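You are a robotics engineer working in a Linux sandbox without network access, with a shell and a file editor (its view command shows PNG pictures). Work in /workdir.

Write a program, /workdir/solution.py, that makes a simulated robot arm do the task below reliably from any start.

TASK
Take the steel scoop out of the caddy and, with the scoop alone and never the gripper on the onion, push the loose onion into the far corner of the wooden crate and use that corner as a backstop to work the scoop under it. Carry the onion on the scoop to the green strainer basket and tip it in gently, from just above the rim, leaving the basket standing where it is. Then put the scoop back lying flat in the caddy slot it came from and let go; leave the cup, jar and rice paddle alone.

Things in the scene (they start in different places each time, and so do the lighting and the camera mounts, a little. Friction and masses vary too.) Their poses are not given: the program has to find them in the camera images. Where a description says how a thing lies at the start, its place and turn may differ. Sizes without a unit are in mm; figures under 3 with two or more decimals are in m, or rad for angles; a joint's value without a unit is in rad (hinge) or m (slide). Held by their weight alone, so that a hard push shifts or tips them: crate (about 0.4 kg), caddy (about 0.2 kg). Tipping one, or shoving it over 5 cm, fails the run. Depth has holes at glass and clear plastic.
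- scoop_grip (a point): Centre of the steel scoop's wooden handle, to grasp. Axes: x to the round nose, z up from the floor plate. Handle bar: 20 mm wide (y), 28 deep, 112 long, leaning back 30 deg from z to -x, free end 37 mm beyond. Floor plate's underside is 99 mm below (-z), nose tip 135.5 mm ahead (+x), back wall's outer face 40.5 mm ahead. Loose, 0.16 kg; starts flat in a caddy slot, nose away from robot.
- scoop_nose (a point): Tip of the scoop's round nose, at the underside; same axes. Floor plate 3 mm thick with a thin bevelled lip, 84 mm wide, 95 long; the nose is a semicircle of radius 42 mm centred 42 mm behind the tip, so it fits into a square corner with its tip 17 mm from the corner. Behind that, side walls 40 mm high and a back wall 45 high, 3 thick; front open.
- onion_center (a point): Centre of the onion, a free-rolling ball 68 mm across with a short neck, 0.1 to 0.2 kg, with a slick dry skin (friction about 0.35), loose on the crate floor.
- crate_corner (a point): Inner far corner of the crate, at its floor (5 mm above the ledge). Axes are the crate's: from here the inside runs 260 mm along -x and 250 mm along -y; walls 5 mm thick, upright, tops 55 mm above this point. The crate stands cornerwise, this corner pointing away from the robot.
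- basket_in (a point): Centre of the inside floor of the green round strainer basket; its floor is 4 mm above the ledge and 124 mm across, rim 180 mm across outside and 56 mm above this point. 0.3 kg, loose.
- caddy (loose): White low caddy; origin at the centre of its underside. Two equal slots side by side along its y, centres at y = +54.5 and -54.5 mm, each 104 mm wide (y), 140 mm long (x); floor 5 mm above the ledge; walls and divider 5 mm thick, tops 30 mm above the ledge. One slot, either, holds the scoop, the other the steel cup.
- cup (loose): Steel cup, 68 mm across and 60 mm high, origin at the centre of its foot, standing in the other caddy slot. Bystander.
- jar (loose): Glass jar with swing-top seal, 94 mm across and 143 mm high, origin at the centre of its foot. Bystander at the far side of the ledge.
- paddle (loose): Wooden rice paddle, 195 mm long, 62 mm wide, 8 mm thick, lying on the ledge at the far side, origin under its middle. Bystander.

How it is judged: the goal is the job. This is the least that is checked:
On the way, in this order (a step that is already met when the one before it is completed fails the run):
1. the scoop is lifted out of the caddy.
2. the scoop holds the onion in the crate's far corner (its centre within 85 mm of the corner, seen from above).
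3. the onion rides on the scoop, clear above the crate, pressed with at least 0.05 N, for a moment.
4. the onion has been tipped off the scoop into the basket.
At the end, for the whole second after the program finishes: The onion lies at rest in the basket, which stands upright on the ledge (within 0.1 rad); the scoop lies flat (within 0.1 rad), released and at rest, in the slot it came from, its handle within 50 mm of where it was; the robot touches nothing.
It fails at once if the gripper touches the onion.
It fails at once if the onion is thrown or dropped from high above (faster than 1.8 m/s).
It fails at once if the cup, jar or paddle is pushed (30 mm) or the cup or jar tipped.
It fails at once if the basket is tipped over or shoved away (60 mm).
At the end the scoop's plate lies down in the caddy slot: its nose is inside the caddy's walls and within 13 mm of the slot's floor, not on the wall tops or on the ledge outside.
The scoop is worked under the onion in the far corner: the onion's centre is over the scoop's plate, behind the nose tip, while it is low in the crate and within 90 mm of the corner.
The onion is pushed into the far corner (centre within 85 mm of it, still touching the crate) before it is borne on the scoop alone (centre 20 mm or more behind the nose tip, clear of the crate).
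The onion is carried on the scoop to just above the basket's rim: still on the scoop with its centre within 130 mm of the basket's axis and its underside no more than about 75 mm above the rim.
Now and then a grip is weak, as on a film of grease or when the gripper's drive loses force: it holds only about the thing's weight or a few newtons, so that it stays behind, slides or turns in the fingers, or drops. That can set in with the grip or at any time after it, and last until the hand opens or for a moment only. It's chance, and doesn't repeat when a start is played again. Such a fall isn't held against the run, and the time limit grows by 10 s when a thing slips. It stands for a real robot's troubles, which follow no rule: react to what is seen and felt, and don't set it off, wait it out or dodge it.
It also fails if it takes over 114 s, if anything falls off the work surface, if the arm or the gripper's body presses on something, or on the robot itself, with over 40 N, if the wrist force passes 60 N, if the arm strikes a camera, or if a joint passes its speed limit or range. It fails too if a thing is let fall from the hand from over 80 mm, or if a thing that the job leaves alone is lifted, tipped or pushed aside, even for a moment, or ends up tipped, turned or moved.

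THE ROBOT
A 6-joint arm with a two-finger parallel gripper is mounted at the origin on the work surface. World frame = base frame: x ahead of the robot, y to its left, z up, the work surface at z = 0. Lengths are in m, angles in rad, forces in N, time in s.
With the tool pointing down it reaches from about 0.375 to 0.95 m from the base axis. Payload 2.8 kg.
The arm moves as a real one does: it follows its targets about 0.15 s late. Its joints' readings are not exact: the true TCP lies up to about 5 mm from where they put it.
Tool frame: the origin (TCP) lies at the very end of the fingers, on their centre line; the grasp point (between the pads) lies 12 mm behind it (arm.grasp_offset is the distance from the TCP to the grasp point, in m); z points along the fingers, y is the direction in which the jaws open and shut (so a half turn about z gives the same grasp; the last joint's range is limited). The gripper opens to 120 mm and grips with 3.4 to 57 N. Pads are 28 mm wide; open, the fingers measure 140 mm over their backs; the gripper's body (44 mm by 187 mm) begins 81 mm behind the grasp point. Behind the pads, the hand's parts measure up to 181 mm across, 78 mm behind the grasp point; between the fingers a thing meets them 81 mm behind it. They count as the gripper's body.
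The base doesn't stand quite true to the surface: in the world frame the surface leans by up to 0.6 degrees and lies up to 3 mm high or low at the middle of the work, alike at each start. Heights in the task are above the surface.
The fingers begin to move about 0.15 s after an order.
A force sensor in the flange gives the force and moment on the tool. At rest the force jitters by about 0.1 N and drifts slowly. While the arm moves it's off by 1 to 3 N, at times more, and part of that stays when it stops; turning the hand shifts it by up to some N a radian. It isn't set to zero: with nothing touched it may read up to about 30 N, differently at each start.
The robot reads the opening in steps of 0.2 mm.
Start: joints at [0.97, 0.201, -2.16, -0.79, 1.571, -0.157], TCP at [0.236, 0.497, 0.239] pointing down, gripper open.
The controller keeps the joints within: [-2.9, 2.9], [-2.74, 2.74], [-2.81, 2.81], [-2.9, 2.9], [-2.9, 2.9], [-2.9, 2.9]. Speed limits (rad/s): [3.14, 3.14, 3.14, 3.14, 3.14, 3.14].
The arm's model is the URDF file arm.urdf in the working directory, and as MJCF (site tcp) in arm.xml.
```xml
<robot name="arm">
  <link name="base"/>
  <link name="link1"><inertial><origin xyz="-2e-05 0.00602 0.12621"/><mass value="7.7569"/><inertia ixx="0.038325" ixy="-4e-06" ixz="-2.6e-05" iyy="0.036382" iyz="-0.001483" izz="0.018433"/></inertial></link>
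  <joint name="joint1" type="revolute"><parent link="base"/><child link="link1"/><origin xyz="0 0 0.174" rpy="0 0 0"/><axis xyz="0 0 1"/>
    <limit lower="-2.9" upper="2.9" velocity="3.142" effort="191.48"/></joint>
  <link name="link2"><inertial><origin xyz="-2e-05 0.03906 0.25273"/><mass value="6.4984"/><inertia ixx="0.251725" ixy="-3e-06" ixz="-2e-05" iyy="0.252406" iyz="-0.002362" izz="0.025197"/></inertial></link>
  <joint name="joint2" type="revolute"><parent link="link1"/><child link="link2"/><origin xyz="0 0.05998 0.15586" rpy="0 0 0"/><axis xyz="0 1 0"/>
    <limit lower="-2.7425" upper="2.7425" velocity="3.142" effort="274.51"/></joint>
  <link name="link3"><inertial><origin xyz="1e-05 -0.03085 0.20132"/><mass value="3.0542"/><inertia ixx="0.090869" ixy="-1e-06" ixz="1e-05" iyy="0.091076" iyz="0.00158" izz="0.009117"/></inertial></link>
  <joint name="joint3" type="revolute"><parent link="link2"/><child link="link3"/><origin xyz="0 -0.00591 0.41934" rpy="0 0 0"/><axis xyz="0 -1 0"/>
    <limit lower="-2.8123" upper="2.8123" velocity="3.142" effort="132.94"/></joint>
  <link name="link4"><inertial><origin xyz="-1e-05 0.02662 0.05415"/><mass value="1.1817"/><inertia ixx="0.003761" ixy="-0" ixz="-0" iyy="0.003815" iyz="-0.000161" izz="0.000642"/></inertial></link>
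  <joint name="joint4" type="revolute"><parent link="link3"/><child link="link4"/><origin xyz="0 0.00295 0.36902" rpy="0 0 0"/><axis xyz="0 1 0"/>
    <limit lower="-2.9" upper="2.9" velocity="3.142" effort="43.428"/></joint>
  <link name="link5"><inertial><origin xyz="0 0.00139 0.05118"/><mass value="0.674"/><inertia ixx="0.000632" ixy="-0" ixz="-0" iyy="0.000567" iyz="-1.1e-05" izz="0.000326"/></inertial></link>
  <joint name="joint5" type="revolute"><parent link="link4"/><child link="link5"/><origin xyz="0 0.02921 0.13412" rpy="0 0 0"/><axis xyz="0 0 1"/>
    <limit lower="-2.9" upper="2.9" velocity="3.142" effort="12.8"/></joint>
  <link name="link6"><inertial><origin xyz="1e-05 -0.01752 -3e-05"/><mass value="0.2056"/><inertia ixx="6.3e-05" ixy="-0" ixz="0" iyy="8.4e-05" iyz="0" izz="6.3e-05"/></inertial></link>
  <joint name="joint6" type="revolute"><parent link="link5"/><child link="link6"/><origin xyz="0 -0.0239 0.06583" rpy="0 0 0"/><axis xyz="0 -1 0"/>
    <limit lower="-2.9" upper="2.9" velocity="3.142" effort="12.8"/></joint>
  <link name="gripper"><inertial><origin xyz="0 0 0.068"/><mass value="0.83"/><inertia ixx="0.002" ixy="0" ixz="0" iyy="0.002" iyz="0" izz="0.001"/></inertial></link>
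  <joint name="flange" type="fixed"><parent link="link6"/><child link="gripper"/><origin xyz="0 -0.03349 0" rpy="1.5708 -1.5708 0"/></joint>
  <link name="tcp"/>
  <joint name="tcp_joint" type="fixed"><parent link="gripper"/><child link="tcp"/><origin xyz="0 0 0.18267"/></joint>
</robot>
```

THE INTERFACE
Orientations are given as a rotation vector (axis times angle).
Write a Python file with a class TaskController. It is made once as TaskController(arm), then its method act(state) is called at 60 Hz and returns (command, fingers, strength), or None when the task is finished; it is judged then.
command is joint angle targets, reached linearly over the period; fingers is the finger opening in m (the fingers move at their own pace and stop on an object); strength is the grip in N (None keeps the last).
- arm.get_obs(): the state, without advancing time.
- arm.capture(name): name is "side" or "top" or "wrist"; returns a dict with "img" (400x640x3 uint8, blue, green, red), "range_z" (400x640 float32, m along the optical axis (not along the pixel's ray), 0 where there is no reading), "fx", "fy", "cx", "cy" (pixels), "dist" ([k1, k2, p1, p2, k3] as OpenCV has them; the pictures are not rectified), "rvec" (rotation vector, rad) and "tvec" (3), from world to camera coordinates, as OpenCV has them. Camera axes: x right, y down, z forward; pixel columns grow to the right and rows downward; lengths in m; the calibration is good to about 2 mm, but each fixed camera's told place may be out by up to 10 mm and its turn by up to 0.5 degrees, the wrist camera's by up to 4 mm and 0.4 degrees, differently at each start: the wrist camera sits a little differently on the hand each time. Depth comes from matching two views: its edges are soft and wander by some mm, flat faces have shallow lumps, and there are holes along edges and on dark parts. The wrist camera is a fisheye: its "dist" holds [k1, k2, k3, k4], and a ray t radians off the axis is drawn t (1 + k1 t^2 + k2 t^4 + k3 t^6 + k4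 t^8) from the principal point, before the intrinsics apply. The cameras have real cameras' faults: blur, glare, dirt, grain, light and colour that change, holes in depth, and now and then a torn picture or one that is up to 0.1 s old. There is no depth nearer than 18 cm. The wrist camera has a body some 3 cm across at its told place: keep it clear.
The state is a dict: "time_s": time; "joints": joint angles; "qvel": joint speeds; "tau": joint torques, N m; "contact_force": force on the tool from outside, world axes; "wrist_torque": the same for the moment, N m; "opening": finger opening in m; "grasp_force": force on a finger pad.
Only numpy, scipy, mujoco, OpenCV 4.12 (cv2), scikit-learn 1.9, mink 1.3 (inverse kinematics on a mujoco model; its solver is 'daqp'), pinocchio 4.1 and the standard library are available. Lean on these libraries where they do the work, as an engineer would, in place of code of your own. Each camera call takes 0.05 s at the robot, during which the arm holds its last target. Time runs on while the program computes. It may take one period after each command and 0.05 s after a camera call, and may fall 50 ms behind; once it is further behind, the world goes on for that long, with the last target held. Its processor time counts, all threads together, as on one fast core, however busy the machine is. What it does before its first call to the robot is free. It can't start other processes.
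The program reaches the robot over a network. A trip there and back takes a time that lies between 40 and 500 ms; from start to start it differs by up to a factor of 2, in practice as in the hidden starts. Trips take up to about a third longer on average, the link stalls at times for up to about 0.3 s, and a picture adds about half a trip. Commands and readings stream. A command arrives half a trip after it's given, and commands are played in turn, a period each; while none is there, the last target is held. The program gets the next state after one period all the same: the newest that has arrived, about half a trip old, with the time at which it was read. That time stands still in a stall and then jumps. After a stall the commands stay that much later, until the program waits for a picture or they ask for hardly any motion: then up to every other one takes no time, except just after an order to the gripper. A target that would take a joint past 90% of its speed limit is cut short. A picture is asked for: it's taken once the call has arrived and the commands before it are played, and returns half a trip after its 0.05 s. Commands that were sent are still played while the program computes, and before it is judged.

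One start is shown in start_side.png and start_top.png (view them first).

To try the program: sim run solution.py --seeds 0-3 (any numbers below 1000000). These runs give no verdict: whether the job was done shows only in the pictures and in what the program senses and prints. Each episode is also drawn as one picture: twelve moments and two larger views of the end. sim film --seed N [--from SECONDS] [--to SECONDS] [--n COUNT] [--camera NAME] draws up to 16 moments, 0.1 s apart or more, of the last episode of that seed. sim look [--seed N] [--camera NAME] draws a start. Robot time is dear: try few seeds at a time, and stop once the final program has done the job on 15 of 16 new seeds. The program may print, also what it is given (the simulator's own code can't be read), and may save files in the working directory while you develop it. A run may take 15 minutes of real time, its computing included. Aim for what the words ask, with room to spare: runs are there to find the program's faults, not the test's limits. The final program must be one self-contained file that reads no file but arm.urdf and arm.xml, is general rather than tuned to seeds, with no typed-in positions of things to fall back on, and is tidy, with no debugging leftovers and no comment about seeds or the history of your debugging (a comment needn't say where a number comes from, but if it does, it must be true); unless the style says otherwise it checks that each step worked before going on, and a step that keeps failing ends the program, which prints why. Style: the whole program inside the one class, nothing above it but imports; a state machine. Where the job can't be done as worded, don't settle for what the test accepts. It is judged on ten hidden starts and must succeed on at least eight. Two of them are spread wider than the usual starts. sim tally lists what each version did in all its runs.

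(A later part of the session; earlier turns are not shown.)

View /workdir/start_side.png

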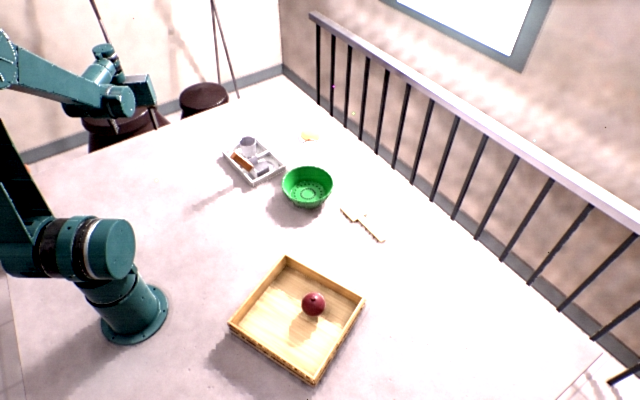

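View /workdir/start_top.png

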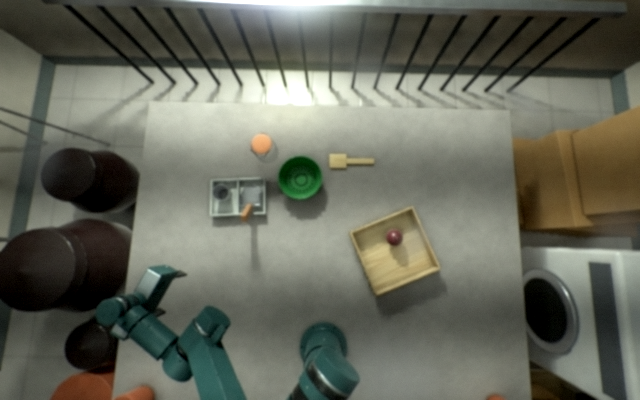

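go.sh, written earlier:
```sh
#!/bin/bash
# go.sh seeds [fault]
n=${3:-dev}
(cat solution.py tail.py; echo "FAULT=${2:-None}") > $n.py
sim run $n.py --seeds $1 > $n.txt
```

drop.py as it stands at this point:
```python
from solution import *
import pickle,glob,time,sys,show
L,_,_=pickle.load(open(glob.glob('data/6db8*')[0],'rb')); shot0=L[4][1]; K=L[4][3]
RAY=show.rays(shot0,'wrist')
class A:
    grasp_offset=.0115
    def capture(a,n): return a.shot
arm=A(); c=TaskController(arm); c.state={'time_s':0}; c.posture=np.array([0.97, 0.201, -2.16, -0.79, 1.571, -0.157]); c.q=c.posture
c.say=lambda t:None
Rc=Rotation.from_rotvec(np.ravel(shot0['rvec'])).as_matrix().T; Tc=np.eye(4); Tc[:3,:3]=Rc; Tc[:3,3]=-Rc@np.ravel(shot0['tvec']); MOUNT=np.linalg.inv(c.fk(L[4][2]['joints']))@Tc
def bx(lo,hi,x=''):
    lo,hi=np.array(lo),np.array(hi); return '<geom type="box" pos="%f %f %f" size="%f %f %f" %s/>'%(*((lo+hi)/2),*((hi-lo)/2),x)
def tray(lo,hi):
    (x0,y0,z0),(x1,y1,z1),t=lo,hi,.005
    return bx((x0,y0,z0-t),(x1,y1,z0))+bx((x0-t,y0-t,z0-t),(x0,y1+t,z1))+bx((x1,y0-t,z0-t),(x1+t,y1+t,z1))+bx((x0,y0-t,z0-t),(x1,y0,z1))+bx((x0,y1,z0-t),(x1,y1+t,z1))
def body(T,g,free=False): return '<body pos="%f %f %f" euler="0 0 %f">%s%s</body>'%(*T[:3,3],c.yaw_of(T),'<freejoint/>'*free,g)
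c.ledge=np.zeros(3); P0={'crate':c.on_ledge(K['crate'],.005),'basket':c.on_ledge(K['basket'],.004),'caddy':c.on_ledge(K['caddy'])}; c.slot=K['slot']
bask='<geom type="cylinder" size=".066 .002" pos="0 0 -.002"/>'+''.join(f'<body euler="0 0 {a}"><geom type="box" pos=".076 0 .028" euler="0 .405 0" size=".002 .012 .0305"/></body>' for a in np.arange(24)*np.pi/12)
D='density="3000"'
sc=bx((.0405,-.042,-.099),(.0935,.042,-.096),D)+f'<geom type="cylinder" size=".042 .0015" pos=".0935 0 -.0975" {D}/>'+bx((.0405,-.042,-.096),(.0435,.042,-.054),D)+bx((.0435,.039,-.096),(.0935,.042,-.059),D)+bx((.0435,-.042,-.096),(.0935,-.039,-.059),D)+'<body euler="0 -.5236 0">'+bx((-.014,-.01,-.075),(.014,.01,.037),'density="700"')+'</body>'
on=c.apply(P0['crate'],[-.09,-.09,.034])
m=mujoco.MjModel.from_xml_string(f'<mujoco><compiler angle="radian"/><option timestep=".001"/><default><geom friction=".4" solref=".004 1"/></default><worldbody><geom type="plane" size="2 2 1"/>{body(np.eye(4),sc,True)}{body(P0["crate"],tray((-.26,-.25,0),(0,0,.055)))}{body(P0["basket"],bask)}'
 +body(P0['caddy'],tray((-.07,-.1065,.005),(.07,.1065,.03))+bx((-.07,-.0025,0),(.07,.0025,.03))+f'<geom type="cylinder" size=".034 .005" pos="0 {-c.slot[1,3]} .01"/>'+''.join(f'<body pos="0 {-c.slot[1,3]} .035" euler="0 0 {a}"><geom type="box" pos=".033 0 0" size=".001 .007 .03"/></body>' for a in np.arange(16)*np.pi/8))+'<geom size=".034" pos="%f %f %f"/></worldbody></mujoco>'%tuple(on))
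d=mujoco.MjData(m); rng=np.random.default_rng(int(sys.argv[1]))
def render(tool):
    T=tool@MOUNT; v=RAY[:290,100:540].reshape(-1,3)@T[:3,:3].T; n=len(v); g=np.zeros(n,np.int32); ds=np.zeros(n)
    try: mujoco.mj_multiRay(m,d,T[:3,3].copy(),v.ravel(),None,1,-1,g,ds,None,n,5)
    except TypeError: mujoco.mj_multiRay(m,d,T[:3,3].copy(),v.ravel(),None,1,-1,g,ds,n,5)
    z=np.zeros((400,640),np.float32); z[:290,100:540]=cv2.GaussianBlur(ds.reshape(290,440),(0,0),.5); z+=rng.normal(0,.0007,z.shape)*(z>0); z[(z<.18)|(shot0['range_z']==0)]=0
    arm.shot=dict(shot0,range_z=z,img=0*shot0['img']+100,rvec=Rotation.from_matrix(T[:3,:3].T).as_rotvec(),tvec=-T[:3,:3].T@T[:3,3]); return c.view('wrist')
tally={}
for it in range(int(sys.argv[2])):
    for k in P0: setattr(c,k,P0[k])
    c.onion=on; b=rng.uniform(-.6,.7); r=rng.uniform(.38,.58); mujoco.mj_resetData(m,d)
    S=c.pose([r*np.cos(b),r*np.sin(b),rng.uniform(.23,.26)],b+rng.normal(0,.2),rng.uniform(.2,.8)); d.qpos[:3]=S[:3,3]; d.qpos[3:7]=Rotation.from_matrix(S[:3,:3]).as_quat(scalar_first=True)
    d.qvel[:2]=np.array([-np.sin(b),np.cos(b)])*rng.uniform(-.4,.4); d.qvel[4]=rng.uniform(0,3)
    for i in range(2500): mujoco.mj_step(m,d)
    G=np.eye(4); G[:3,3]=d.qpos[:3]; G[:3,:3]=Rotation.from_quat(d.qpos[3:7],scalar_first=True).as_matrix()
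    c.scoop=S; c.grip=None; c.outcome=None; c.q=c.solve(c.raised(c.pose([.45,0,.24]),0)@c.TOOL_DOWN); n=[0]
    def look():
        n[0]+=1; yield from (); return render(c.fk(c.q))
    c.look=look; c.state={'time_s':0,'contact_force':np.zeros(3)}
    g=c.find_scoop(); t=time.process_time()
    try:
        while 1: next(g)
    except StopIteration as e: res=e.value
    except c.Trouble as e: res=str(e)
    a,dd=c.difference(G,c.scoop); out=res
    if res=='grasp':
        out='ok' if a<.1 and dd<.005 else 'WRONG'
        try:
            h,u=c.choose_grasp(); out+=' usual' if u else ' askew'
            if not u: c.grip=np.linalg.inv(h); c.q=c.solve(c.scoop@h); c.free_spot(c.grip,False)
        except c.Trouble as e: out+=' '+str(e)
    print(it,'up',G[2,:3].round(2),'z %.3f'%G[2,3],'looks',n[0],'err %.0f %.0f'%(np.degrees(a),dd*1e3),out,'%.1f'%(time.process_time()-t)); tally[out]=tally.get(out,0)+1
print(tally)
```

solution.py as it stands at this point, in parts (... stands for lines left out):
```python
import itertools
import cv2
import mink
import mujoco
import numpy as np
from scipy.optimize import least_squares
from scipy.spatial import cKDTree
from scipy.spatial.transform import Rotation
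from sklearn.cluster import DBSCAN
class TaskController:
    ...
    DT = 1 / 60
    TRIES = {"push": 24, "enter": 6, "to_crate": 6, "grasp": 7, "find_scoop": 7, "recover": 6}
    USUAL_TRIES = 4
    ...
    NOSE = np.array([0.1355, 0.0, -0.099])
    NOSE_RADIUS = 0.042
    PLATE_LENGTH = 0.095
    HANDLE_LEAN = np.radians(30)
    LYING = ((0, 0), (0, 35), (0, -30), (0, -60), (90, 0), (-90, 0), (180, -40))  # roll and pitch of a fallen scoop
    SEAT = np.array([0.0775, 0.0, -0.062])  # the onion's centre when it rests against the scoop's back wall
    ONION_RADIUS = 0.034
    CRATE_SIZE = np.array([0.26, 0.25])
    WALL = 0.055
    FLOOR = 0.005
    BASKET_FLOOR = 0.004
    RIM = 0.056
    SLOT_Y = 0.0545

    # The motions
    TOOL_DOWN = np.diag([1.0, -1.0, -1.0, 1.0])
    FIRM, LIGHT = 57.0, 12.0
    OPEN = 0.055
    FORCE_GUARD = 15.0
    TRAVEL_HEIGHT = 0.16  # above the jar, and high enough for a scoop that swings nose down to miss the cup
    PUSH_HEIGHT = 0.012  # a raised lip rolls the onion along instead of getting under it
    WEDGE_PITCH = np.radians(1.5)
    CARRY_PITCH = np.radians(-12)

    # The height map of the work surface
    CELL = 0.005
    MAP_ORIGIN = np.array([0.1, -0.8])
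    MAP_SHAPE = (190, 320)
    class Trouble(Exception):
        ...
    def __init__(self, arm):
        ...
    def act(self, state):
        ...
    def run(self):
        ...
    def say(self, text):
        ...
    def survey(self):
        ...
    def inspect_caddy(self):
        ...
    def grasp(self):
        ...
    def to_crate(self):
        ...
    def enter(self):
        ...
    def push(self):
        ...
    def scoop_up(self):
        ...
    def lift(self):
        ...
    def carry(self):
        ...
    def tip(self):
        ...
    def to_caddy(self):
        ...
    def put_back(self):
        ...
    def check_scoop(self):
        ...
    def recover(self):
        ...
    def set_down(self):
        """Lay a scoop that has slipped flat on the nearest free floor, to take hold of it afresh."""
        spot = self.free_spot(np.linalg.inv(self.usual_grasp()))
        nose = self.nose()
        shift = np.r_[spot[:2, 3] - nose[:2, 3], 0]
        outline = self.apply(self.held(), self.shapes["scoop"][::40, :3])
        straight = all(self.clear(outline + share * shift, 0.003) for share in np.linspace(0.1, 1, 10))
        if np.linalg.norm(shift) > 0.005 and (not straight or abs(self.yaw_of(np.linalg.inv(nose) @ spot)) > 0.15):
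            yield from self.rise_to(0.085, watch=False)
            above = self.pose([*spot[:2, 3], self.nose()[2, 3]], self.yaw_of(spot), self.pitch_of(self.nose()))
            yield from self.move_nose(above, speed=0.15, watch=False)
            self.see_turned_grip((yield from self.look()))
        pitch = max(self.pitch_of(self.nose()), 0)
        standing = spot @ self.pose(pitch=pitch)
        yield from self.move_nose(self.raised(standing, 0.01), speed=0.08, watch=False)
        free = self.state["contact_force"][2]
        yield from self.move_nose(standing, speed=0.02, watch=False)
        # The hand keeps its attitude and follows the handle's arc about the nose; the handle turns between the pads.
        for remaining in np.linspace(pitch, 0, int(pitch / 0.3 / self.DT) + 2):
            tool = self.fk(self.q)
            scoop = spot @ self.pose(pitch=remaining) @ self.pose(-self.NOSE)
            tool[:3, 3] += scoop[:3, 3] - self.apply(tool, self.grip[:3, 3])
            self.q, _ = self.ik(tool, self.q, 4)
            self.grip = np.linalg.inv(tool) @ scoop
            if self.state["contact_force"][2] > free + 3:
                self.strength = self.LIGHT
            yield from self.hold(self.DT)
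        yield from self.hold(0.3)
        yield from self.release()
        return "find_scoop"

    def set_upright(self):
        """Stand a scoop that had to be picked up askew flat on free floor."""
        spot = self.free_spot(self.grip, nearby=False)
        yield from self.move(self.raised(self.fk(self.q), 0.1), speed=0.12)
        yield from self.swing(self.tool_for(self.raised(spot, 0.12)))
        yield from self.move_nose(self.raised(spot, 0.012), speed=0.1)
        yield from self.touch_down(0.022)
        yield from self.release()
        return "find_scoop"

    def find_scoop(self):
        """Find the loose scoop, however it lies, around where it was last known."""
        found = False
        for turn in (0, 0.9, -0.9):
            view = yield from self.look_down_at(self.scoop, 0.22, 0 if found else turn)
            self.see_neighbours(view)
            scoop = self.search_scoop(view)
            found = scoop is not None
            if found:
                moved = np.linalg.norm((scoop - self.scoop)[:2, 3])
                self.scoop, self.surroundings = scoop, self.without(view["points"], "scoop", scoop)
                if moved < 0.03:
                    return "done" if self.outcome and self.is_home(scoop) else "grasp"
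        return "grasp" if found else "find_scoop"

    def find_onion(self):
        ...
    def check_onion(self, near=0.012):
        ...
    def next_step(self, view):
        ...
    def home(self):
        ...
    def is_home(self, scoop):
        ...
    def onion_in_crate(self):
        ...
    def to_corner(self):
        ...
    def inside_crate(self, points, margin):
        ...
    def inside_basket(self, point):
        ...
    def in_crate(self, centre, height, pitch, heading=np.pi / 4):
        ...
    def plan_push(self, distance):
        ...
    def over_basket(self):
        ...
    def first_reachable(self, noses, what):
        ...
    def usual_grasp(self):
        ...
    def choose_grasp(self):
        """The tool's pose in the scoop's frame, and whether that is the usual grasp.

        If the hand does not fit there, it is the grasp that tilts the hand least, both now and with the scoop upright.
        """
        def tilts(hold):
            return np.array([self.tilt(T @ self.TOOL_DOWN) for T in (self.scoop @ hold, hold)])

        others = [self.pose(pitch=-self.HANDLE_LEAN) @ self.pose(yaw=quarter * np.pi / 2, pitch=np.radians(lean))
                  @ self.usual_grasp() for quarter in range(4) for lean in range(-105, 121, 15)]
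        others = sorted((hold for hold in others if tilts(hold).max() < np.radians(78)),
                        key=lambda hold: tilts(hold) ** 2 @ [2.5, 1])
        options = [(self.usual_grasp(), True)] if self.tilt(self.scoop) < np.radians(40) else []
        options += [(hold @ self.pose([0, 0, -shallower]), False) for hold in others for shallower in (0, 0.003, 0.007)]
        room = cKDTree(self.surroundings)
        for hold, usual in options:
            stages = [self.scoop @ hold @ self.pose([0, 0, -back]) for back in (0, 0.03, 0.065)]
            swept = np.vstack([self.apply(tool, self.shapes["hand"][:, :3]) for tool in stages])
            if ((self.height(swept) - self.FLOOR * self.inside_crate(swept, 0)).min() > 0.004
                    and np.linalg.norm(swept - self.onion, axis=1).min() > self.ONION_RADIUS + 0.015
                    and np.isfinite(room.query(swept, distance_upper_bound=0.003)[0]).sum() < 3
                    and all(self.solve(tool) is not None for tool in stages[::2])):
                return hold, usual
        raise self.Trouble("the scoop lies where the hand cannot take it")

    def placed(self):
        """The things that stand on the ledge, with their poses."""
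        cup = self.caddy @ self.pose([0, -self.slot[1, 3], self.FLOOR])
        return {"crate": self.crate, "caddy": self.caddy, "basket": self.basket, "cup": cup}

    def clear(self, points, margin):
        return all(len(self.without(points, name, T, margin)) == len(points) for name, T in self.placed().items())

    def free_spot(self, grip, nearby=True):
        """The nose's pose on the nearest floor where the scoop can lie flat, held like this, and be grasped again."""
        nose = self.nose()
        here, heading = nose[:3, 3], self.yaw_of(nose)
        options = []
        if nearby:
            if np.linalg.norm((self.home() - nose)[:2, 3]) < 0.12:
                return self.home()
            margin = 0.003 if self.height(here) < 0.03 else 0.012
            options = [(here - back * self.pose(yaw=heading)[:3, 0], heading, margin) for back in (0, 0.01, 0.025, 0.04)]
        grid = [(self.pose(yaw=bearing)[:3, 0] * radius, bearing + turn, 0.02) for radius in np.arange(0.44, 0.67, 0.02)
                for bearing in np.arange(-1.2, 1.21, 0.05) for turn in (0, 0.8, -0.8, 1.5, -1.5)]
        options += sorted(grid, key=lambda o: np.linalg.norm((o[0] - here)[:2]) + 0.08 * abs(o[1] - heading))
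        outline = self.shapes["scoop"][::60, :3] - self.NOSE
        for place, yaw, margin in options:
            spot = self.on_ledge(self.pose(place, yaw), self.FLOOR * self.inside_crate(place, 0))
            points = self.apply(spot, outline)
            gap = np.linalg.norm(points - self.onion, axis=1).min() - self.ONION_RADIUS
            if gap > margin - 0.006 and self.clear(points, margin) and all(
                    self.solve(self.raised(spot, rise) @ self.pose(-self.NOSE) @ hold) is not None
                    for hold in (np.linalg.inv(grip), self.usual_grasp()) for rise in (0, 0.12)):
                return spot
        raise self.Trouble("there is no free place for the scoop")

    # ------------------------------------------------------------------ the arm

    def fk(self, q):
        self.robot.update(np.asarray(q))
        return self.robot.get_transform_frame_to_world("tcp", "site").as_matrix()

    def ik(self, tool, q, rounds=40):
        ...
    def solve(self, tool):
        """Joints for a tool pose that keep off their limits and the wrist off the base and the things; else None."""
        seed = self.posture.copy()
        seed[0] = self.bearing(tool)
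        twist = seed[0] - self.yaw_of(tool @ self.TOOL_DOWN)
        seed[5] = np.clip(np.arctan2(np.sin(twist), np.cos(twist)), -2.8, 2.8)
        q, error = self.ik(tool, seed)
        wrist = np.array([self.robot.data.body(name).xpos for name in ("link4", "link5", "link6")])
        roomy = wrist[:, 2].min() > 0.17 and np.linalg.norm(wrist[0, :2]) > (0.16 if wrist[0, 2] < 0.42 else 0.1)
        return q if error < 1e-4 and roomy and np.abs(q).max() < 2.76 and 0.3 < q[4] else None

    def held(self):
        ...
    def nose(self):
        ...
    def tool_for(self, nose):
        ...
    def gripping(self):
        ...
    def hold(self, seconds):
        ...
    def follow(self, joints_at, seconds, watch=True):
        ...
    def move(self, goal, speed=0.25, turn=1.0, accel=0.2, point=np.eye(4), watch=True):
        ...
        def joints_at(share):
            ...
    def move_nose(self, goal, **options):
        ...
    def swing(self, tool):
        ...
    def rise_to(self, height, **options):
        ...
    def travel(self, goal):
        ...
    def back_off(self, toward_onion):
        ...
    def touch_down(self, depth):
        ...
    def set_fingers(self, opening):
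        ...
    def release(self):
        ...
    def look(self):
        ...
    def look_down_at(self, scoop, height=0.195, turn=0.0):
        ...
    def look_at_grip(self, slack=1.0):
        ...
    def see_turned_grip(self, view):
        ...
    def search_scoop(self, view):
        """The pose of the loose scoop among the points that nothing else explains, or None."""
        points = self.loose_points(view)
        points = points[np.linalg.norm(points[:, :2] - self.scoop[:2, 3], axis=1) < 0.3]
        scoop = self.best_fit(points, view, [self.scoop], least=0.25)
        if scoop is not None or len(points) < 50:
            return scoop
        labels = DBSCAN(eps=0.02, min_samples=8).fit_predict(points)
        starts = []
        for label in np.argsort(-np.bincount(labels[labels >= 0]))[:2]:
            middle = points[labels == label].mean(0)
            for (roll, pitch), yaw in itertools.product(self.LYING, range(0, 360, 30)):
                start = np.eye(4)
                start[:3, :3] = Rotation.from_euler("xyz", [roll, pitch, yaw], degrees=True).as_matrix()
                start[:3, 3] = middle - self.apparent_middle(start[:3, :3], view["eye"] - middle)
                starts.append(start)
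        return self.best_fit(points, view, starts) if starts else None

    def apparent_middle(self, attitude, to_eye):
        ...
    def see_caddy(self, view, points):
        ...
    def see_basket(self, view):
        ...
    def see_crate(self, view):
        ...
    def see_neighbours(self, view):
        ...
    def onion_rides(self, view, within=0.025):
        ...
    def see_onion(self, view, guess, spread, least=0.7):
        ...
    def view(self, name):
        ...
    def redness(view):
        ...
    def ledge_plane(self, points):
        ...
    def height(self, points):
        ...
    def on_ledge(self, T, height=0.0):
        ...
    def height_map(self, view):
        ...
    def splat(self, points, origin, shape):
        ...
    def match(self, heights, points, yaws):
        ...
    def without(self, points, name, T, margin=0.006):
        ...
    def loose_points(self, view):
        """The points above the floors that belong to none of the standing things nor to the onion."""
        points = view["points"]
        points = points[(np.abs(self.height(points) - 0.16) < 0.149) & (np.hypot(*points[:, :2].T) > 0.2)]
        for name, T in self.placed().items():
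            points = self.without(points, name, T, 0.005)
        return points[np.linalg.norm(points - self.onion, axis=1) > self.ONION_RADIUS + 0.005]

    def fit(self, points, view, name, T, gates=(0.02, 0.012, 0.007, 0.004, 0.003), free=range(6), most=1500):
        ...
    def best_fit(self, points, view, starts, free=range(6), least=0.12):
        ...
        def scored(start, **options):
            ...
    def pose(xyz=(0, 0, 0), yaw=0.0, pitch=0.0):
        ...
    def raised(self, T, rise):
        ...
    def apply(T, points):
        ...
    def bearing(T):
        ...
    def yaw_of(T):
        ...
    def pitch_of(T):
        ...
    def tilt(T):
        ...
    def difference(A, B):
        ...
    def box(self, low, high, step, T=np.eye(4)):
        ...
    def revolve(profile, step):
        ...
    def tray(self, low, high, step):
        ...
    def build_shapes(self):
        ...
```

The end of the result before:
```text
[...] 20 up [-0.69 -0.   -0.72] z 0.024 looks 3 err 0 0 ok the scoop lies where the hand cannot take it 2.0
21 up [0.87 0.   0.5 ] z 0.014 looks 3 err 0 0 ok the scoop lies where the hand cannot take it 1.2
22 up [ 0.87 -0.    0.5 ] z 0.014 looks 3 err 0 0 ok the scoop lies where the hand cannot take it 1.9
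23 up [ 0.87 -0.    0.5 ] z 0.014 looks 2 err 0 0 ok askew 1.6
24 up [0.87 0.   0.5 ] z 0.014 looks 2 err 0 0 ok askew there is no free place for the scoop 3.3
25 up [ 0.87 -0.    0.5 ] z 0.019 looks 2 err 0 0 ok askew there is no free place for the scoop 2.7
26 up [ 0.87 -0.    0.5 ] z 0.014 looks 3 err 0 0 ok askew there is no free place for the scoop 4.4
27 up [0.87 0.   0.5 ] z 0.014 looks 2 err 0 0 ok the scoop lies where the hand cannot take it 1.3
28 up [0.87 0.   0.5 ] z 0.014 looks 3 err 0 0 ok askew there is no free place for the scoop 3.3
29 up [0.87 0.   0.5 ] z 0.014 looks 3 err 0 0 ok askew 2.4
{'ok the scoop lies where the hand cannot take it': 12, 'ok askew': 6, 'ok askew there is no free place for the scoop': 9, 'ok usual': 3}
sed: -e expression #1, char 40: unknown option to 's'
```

```bash
cd /workdir; cat > t5.py <<'E'
exec(open('t4.py').read().split('for rad')[0])
np.set_printoptions(precision=2,suppress=True,linewidth=150)
for z in(.014,.104):
 for r in(.25,.3,.35,.42,.5):
  row=[]
  for a in(0,15,30,45,60,75,90):
    T=c.pose([r,0,z],0,np.radians(a))@c.usual_grasp(); q=c.solve(T); row.append('%s%s'%('ok' if q is not None else '--',c.robot.q[[2,3]].round(1)))
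  print(z,r,*row)
E
python t5.py; python - <<'E'
s=open('/workdir/drop.py').read()
s=s.replace("if not u: c.grip","if not u: out+=' %d/%d'%tuple(np.degrees([c.tilt(c.scoop@h@c.TOOL_DOWN),c.tilt(h@c.TOOL_DOWN)])); c.grip").replace("'z %.3f'%G[2,3]","G[:3,3].round(3),'r %.2f yaw %.0f'%(np.hypot(*G[:2,3]),np.degrees(c.yaw_of(G)-c.bearing(G)))")
open('/workdir/drop.py','w').write(s)
E
OMP_NUM_THREADS=1 python drop.py 0 20
```

```text
0.014 0.25 --[-2.8 -2.9] --[-2.8 -1.7] ok[-2.7 -1.2] --[-2.5 -0.7] --[-2.3 -0.3] --[-2.  0.] --[-1.8  0.3]
0.014 0.3 --[-2.8 -2.5] ok[-2.7 -1.7] ok[-2.6 -1.1] --[-2.3 -0.6] --[-2.1 -0.2] --[-1.9  0.1] --[-1.7  0.5]
0.014 0.35 --[-2.7 -2.2] ok[-2.6 -1.5] ok[-2.4 -0.9] --[-2.2 -0.5] --[-2.  -0.1] --[-1.7  0.2] --[-1.5  0.6]
0.014 0.42 ok[-2.6 -1.9] ok[-2.4 -1.3] ok[-2.2 -0.8] --[-2.  -0.3] --[-1.7  0. ] --[-1.5  0.4] --[-1.2  0.8]
0.014 0.5 ok[-2.4 -1.6] ok[-2.2 -1.1] ok[-2.  -0.6] --[-1.7 -0.2] --[-1.4  0.2] --[-1.1  0.6] --[-0.8  1. ]
0.104 0.25 --[-2.8 -1.2] --[-2.8 -1. ] ok[-2.7 -0.7] ok[-2.5 -0.3] ok[-2.2 -0. ] --[-2.1  0.2] --[-1.9  0.5]
0.104 0.3 --[-2.8 -1.5] ok[-2.7 -1.1] ok[-2.5 -0.7] ok[-2.3 -0.3] ok[-2.1  0. ] --[-1.9  0.3] --[-1.7  0.6]
0.104 0.35 --[-2.8 -1.7] ok[-2.6 -1.1] ok[-2.4 -0.6] ok[-2.2 -0.2] ok[-1.9  0.1] --[-1.7  0.4] --[-1.5  0.7]
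0.104 0.42 ok[-2.6 -1.5] ok[-2.4 -1. ] ok[-2.2 -0.5] ok[-2.  -0.1] ok[-1.7  0.2] --[-1.5  0.6] --[-1.2  0.9]
0.104 0.5 ok[-2.4 -1.3] ok[-2.2 -0.8] ok[-2.  -0.4] ok[-1.7  0. ] ok[-1.4  0.4] --[-1.1  0.7] --[-0.8  1.1]
0 up [0.87 0.   0.5 ] [0.211 0.171 0.014] r 0.27 yaw -49 looks 3 err 0 0 ok the scoop lies where the hand cannot take it 2.8
1 up [0.87 0.   0.5 ] [ 0.344 -0.064  0.014] r 0.35 yaw 26 looks 2 err 0 0 ok askew 14/75 there is no free place for the scoop 2.8
2 up [ 0.87 -0.    0.5 ] [0.195 0.284 0.014] r 0.34 yaw -64 looks 3 err 0 0 ok askew 14/75 there is no free place for the scoop 4.3
3 up [0.87 0.   0.5 ] [0.244 0.176 0.014] r 0.30 yaw -5 looks 3 err 0 0 ok askew 14/75 there is no free place for the scoop 6.1
4 up [ 0.87 -0.    0.5 ] [0.327 0.032 0.014] r 0.33 yaw 16 looks 2 err 0 0 ok askew 14/75 there is no free place for the scoop 3.5
5 up [0.87 0.   0.5 ] [ 0.213 -0.026  0.014] r 0.21 yaw -2 looks 3 err 0 1 find_scoop 2.4
6 up [ 0.87 -0.    0.5 ] [0.272 0.084 0.014] r 0.28 yaw 5 looks 2 err 0 0 ok the scoop lies where the hand cannot take it 1.8
7 up [ 0.87 -0.    0.5 ] [0.347 0.138 0.014] r 0.37 yaw 25 looks 2 err 0 0 ok askew 0/59 1.9
8 up [0.87 0.   0.5 ] [ 0.343 -0.182  0.019] r 0.39 yaw 28 looks 2 err 0 0 ok askew 0/59 1.2
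9 up [0.   0.97 0.24] [ 0.277 -0.252  0.07 ] r 0.37 yaw 13 looks 2 err 0 0 ok the scoop lies where the hand cannot take it 1.5
10 up [0.87 0.   0.5 ] [ 0.403 -0.02   0.014] r 0.40 yaw 38 looks 2 err 0 0 ok askew 0/59 1.7
11 up [0.87 0.   0.5 ] [0.274 0.117 0.014] r 0.30 yaw 16 looks 2 err 0 0 ok the scoop lies where the hand cannot take it 1.7
12 up [0. 0. 1.] [ 0.313 -0.175  0.104] r 0.36 yaw 7 looks 2 err 1 1 ok askew 14/15 1.5
13 up [ 0.87 -0.    0.5 ] [ 0.299 -0.101  0.014] r 0.32 yaw 48 looks 2 err 0 0 ok the scoop lies where the hand cannot take it 1.5
14 up [0.   0.97 0.24] [ 0.301 -0.336  0.069] r 0.45 yaw 6 looks 2 err 0 0 ok askew 19/64 1.8
15 up [0. 0. 1.] [ 0.494 -0.105  0.099] r 0.51 yaw 42 looks 1 err 0 0 ok usual 1.4
16 up [0.87 0.   0.5 ] [0.307 0.197 0.014] r 0.36 yaw -8 looks 2 err 0 0 ok askew 14/75 there is no free place for the scoop 3.6
17 up [ 0.87 -0.    0.5 ] [ 0.362 -0.023  0.014] r 0.36 yaw 38 looks 2 err 0 0 ok askew 14/75 there is no free place for the scoop 3.3
18 up [0.38 0.01 0.93] [ 0.411 -0.277  0.12 ] r 0.50 yaw 48 looks 2 err 0 0 ok usual 1.6
19 up [0.87 0.   0.5 ] [0.324 0.027 0.014] r 0.32 yaw 17 looks 2 err 0 0 ok askew 14/75 there is no free place for the scoop 3.3
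{'ok the scoop lies where the hand cannot take it': 5, 'ok askew 14/75 there is no free place for the scoop': 7, 'find_scoop': 1, 'ok askew 0/59': 3, 'ok askew 14/15': 1, 'ok askew 19/64': 1, 'ok usual': 2}
```

```bash
cd /workdir; python - <<'E'
s=open('solution.py').read()
def rep(a,b):
    global s
    assert s.count(a)==1,a
    s=s.replace(a,b)
rep("""        others = sorted((hold for hold in others if tilts(hold).max() < np.radians(78)),
                        key=lambda hold: tilts(hold) ** 2 @ [2.5, 1])
""","""        others = sorted((hold for hold in others if tilts(hold)[0] < self.MOST_TILT),
                        key=lambda hold: tilts(hold) ** 2 @ [2.5, 1] + 10 * (tilts(hold)[1] > self.MOST_TILT))
""")
rep("range(-105, 121, 15)","range(-105, 136, 15)")
rep("for shallower in (0, 0.003, 0.007)","for shallower in (0, 0.003, 0.007, 0.01)")
rep("""    FORCE_GUARD =""","""    MOST_TILT = np.radians(66)  # of the hand from upright, when it picks up or puts down a fallen scoop
    FORCE_GUARD =""")
rep("wrist[:, 2].min() > 0.17","wrist[:, 2].min() > 0.15")
a=s.index("    def set_upright"); b=s.index("    def find_scoop")
s=s[:a]+'''    def set_upright(self):
        """Stand a scoop that was picked up askew flat on free floor; if the hand cannot, move it to where it can."""
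        spot = None
        if self.tilt(np.linalg.inv(self.grip) @ self.TOOL_DOWN) < self.MOST_TILT:
            spot = self.free_spot(self.grip)
        if spot is None:
            as_it_lies = self.pose(yaw=-self.bearing(self.scoop)) @ self.scoop
            as_it_lies[:3, 3] = 0
            spot = self.free_spot(self.grip, attitude=as_it_lies)
        if spot is None:
            raise self.Trouble("there is no free place for the scoop")
        yield from self.move(self.raised(self.fk(self.q), 0.08), speed=0.12)
        yield from self.swing(self.tool_for(self.raised(spot, 0.12)))
        yield from self.move_nose(self.raised(spot, 0.008), speed=0.1)
        yield from self.touch_down(0.016)
        yield from self.release()
        return "find_scoop"

'''+s[b:]
a=s.index("    def free_spot"); b=s.index("    # ------------------------------------------------------------------ the arm")
s=s[:a]+'''    def free_spot(self, grip, attitude=np.eye(4), right_here=False):
        """The nose's pose on the nearest floor where the scoop, held like this, can lie and be grasped again; or None."""
        nose = self.nose()
        here, heading = nose[:3, 3], self.yaw_of(nose)
        options = [(self.pose(yaw=bearing)[:3, 0] * radius, bearing + turn, 0.02) for radius in np.arange(0.44, 0.67, 0.02)
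                   for bearing in np.arange(-1.2, 1.21, 0.05) for turn in (0, 0.8, -0.8, 1.5, -1.5)]
        options.sort(key=lambda o: np.linalg.norm((o[0] - here)[:2]) + 0.1 * abs(o[1] - np.arctan2(o[0][1], o[0][0])))
        if right_here:
            margin = 0.003 if self.height(here) < 0.03 else 0.012
            options[:0] = [(here - back * self.pose(yaw=heading)[:3, 0], heading, margin) for back in (0, 0.01, 0.025, 0.04)]
        outline = self.shapes["scoop"][::60, :3] - self.NOSE
        underside = self.apply(attitude, self.shapes["scoop"][:, :3] - self.NOSE)[:, 2].min()
        hand = self.apply(self.pose(-self.NOSE) @ np.linalg.inv(grip), self.shapes["hand"][::8, :3])
        for place, yaw, margin in options:
            spot = self.on_ledge(self.pose(place, yaw), self.FLOOR * self.inside_crate(place, 0) - underside) @ attitude
            points = self.apply(spot, np.vstack([outline, hand]))
            gap = np.linalg.norm(points - self.onion, axis=1).min() - self.ONION_RADIUS
            if gap < margin - 0.006 or not self.clear(points, margin):
                continue
            scoop = spot @ self.pose(-self.NOSE)
            tools = scoop @ np.linalg.inv(grip), self.pose(scoop[:3, 3], yaw) @ self.usual_grasp()
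            if all(self.solve(self.raised(tool, rise)) is not None for tool in tools for rise in (0, 0.12)):
                return spot
        return None

'''+s[b:]
rep("""        spot = self.free_spot(np.linalg.inv(self.usual_grasp()))
        nose = self.nose()
""","""        nose, spot = self.nose(), self.home()
        if np.linalg.norm((spot - nose)[:2, 3]) > 0.12:
            spot = self.free_spot(np.linalg.inv(self.usual_grasp()), right_here=True)
        if spot is None:
            raise self.Trouble("there is no free place for the scoop")
""")
rep("(np.hypot(*points[:, :2].T) > 0.2)]","(np.hypot(*points[:, :2].T) > 0.14)]")
rep("""        points = points[np.linalg.norm(points[:, :2] - self.scoop[:2, 3], axis=1) < 0.3]""","""        points = points[(np.linalg.norm(points[:, :2] - self.scoop[:2, 3], axis=1) < 0.33) & (self.height(points) < 0.19)]""")
open('solution.py','w').write(s)
s=open('drop.py').read()
a=s.index("            h,u=c.choose_grasp()"); b=s.index("        except c.Trouble as e: out+=")
s=s[:a]+'''            for stage in range(4):
                h,u=c.choose_grasp(); out+=' usual' if u else ' %d/%d'%tuple(np.degrees([c.tilt(c.scoop@h@c.TOOL_DOWN),c.tilt(h@c.TOOL_DOWN)]))
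                if u: break
                c.grip=np.linalg.inv(h); c.q=c.solve(c.scoop@h); c.state.update(joints=c.q,opening=.02,grasp_force=57); c.release=lambda:iter(()); zs=[]
                for r_ in c.set_upright(): zs.append(c.apply(c.fk(c.q)@c.grip,c.shapes['scoop'][::30,:3])[:,2].min())
                c.scoop=c.raised(c.fk(c.q)@c.grip,.008); d.qpos[:3]=c.scoop[:3,3]; d.qpos[3:7]=Rotation.from_matrix(c.scoop[:3,:3]).as_quat(scalar_first=True); d.qvel[:]=0
                for i in range(1500): mujoco.mj_step(m,d)
                c.grip=None; c.q=c.solve(c.pose([.45,0,.24])@c.TOOL_DOWN)
                for r_ in c.find_scoop(): pass
'''+s[b:]
s=s.replace("tally[out]=tally.get(out,0)+1","out=out.endswith('usual'); tally[out]=tally.get(out,0)+1")
open('drop.py','w').write(s)
E
export OMP_NUM_THREADS=1 OPENBLAS_NUM_THREADS=1; for i in 0 1 2; do python drop.py $i 30 > d$i.txt 2>&1 & done; wait; cat d0.txt; grep -hvE "usual [0-9]" d1.txt d2.txt
```

```text
0 up [0.87 0.   0.5 ] [0.211 0.171 0.014] r 0.27 yaw -49 looks 5 err 0 0 ok 29/89 0/59 usual 4.5
1 up [ 0.87 -0.    0.5 ] [ 0.29  -0.047  0.014] r 0.29 yaw 12 looks 4 err 0 0 ok 29/89 0/59 usual 2.7
2 up [0.42 0.2  0.89] [ 0.415 -0.271  0.115] r 0.50 yaw 25 looks 2 err 0 0 ok usual 0.3
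3 up [0.87 0.   0.5 ] [0.32  0.061 0.014] r 0.33 yaw -20 looks 4 err 0 0 ok 14/75 0/59 usual 2.5
4 up [ 0.87 -0.    0.5 ] [0.378 0.052 0.014] r 0.38 yaw 49 looks 3 err 0 0 ok 0/59 usual 3.1
5 up [ 0.87 -0.    0.5 ] [0.128 0.23  0.014] r 0.26 yaw -45 looks 5 err 0 0 ok 29/89 0/59 usual 3.5
6 up [0. 0. 1.] [ 0.502 -0.166  0.099] r 0.53 yaw 47 looks 2 err 1 1 ok usual 2.1
7 up [0.87 0.   0.5 ] [ 0.219 -0.029  0.014] r 0.22 yaw 59 looks 3 err 0 0 ok the scoop lies where the hand cannot take it 1.6
8 up [ 0. -1. -0.] [0.408 0.11  0.042] r 0.42 yaw -74 looks 5 err 0 1 ok 15/77 30/64 usual 4.0
9 up [0.45 0.   0.89] [ 0.262 -0.195  0.075] r 0.33 yaw 7 looks 3 err 0 0 ok 18/45 usual 1.3
10 up [0.87 0.   0.5 ] [ 0.393 -0.091  0.014] r 0.40 yaw 47 looks 2 err 0 0 ok the scoop lies where the hand cannot take it 1.3
11 up [ 0.87 -0.    0.5 ] [0.309 0.089 0.014] r 0.32 yaw -4 looks 6 err 0 0 ok 14/75 14/75 0/59 usual 5.0
12 up [ 0.87 -0.    0.5 ] [0.368 0.088 0.014] r 0.38 yaw 44 looks 3 err 0 0 ok 0/59 usual 3.2
13 up [0.87 0.   0.5 ] [0.345 0.091 0.014] r 0.36 yaw 26 looks 4 err 0 0 ok 14/75 0/59 usual 3.4
14 up [ 0.41 -0.91 -0.  ] [ 0.303 -0.058  0.022] r 0.31 yaw -13 looks 3 err 0 1 ok the scoop lies where the hand cannot take it 3.5
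15 up [0.87 0.   0.5 ] [0.454 0.079 0.014] r 0.46 yaw -60 looks 4 err 0 0 ok 15/45 usual 3.1
16 up [ 0.87 -0.    0.5 ] [0.355 0.138 0.014] r 0.38 yaw 21 looks 4 err 0 0 ok 0/59 usual 4.4
17 up [ 0. -0.  1.] [0.528 0.072 0.103] r 0.53 yaw 23 looks 1 err 0 0 ok usual 1.2
18 up [ 0. -0.  1.] [ 0.459 -0.078  0.099] r 0.47 yaw 37 looks 2 err 1 1 ok usual 2.0
19 up [0.87 0.   0.5 ] [0.306 0.18  0.014] r 0.36 yaw 8 looks 4 err 0 0 ok 14/75 0/59 usual 3.4
20 up [ 0.87 -0.    0.5 ] [0.295 0.178 0.014] r 0.34 yaw -3 looks 6 err 0 0 ok 14/75 14/75 14/75 0/59 4.2
21 up [ 0.   -0.91  0.42] [0.49  0.116 0.084] r 0.50 yaw 27 looks 3 err 0 0 ok 25/52 usual 2.7
22 up [ 0. -0.  1.] [ 0.344 -0.142  0.104] r 0.37 yaw -16 looks 2 err 1 1 ok usual 1.2
23 up [ 0. -1. -0.] [ 0.31  -0.023  0.042] r 0.31 yaw -98 looks 7 err 0 1 ok 14/102 14/102 15/77 30/64 3.9
24 up [ 0.87 -0.    0.5 ] [0.313 0.057 0.014] r 0.32 yaw 7 looks 4 err 0 0 ok 14/75 0/59 usual 3.5
25 up [0.87 0.   0.5 ] [0.217 0.023 0.014] r 0.22 yaw 33 looks 3 err 0 0 ok the scoop lies where the hand cannot take it 2.4
26 up [ 0.87 -0.    0.5 ] [0.299 0.294 0.014] r 0.42 yaw -62 looks 4 err 0 0 ok 15/45 usual 3.8
27 up [0.87 0.   0.5 ] [ 0.419 -0.095  0.014] r 0.43 yaw 26 looks 3 err 0 0 ok 0/59 usual 2.4
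28 up [ 0. -0.  1.] [ 0.33  -0.168  0.104] r 0.37 yaw -7 looks 3 err 1 2 ok 1/0 usual 1.7
29 up [ 0.87 -0.    0.5 ] [0.422 0.027 0.014] r 0.42 yaw -39 looks 4 err 0 0 ok 15/45 usual 2.5
{True: 24, False: 6}
17 up [-0.69  0.   -0.72] [0.343 0.043 0.024] r 0.35 yaw -166 looks 6 err 0 1 ok 13/149 1/135 1/135 1/135 2.7
19 up [ 0.  1. -0.] [ 0.312 -0.226  0.047] r 0.39 yaw 101 looks 6 err 0 4 ok 0/89 0/89 15/77 29/64 4.9
23 up [ 0.87 -0.    0.5 ] [0.201 0.156 0.014] r 0.25 yaw 1 looks 6 err 0 0 ok 29/89 14/75 14/75 14/75 2.4
{True: 27, False: 3}
8 up [ 0.87 -0.    0.5 ] [ 0.207 -0.022  0.014] r 0.21 yaw 7 looks 3 err 2 2 find_scoop 2.1
11 up [0.87 0.   0.5 ] [0.151 0.162 0.014] r 0.22 yaw -21 looks 3 err 0 0 ok the scoop lies where the hand cannot take it 2.1
15 up [ 0.  1. -0.] [ 0.307 -0.195  0.047] r 0.36 yaw 151 looks 6 err 0 0 ok 15/102 0/89 0/89 29/64 3.7
17 up [0.87 0.   0.5 ] [0.31  0.185 0.014] r 0.36 yaw -3 looks 6 err 0 0 ok 14/75 14/75 14/75 0/59 4.1
25 up [0.87 0.   0.5 ] [0.219 0.161 0.014] r 0.27 yaw -70 looks 3 err 0 0 ok the scoop lies where the hand cannot take it 1.7
26 up [ 0.87 -0.    0.5 ] [0.258 0.028 0.014] r 0.26 yaw -58 looks 3 err 0 0 ok the scoop lies where the hand cannot take it 1.9
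{True: 24, False: 6}
```

```bash
cd /workdir; python - <<'E'
s=open('solution.py').read()
def rep(a,b):
    global s
    assert s.count(a)==1,a
    s=s.replace(a,b)
rep("""            if gap < margin - 0.006 or not self.clear(points, margin):
                continue
            scoop = spot @ self.pose(-self.NOSE)
""","""            scoop = spot @ self.pose(-self.NOSE)
            cramped = not right_here and np.linalg.norm(scoop[:2, 3]) < 0.45
            if cramped or gap < margin - 0.006 or not self.clear(points, margin):
                continue
""")
open('solution.py','w').write(s)
E
export OMP_NUM_THREADS=1 OPENBLAS_NUM_THREADS=1; for i in 0 1 2; do python drop.py $i 30 > d$i.txt 2>&1 & done; wait; tail -qn1 d?.txt
./go.sh 17 "('to_crate',1.7,0.03,0.5)" fa; ./go.sh 18 "('to_caddy',1.0,3.4,0.09)" fb; for f in fa fb; do grep -vE '#|DBG (ball|crate|onion|grip 0.[4-7]. turned 0)' $f.txt; done
```

```text
{True: 27, False: 3}
{True: 29, False: 1}
{True: 26, False: 4}
seed 17: ran (81.46 s, 2.58 s of it while the program computed)
  peaks (forces smoothed over 0.04 s; joint_speed as a share of its limit): {'wrist_N': 8.83, 'joint_speed': 0.47}
  printed:
      0.0 s  survey
      0.0 s  DBG scores 0.62 0.73 0.81
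      0.0 s  inspect_caddy
      2.2 s  DBG caddy 0.33 [ 0.0063 -0.0077  0.0001]
      2.2 s  DBG scoop 0.34
      2.2 s  grasp
      5.5 s  DBG grip 0.69 turned 1.2 slid 0.0027
      5.5 s  to_crate
    INJECT ('to_crate', 1.7, 0.03, 0.5) 7.2667
      7.7 s  trouble: the grip on the scoop has failed
      7.7 s  recover
      9.6 s  find_scoop
     11.2 s  DBG best of 1: -0.67 tilt 5 at [0.442 0.053 0.268]
     11.2 s  DBG best of 168: 0.69 tilt 60 at [ 0.335 -0.073  0.013]
     13.9 s  DBG best of 1: 0.71 tilt 60 at [ 0.335 -0.074  0.013]
     13.9 s  grasp
     17.4 s  set_upright
     25.7 s  find_scoop
     28.1 s  DBG best of 1: 0.79 tilt 60 at [0.458 0.07  0.013]
     28.1 s  grasp
     32.4 s  set_upright
     40.5 s  find_scoop
     42.0 s  DBG best of 1: 0.34 tilt 1 at [0.453 0.052 0.098]
     42.0 s  grasp
     45.6 s  DBG grip 0.70 turned 1.0 slid 0.0023
     45.6 s  to_crate
     48.6 s  enter
     50.8 s  push
     53.0 s  push
     55.3 s  push
     56.8 s  scoop_up
     61.0 s  DBG floor 0.0011 behind tip 0.0272
     61.0 s  lift
     63.8 s  carry
     67.1 s  DBG basket 0.42 [-0.0016  0.0022  0.0001]
     67.1 s  tip
     71.8 s  DBG basket 0.37 [ 0.0027 -0.0004  0.    ]
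     71.8 s  to_caddy
     74.3 s  DBG caddy 0.22 [-0.0033 -0.     -0.0004]
     74.3 s  put_back
     79.3 s  check_scoop
     79.9 s  DBG back 0.45 tilt 0.004 [ 0.0008  0.0005 -0.0007]
     79.9 s  finished: the scoop is back in its slot and the onion is in the basket
    LOG cb8fb0b1_20866
seed 17 drawn, picture: /workdir/pics/film_22_17.png
1 run
seed 18: ran (36.04 s, 1.09 s of it while the program computed)
  peaks (forces smoothed over 0.04 s; joint_speed as a share of its limit): {'wrist_N': 9.02, 'joint_speed': 0.45}
  printed:
      0.0 s  survey
      0.0 s  DBG scores 0.62 0.69 0.80
      0.0 s  inspect_caddy
      2.3 s  DBG caddy 0.36 [-0.0132 -0.0061 -0.002 ]
      2.3 s  DBG scoop 0.34
      2.3 s  grasp
      5.7 s  to_crate
      9.1 s  enter
     11.3 s  push
     13.6 s  push
     15.2 s  scoop_up
     19.5 s  DBG floor 0.0004 behind tip 0.0199
     19.5 s  lift
     22.2 s  to_crate
     24.4 s  find_onion
     26.5 s  DBG top onion 0.52
     26.5 s  to_caddy
    INJECT ('to_caddy', 1.0, 3.4, 0.09) 27.5333
     28.1 s  DBG grip 0.54 turned 7.2 slid 0.0011
     28.8 s  DBG grip 0.52 turned 7.1 slid 0.0004
     28.8 s  trouble: the scoop has moved in the fingers
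     28.8 s  recover
     29.4 s  DBG best of 19: 0.61 tilt 8 at [0.339 0.264 0.188]
     29.4 s  DBG in hand True turned 7.8 slid 0.0005
     29.4 s  set_down
     33.3 s  find_scoop
     34.5 s  DBG best of 1: 0.41 tilt 1 at [0.341 0.265 0.102]
     34.5 s  finished: the scoop is back in its slot and the job is NOT done: the onion has fallen outside the crate and the basket
    LOG 79139272_20896
seed 18 drawn, picture: /workdir/pics/film_23_18.png
1 run
```

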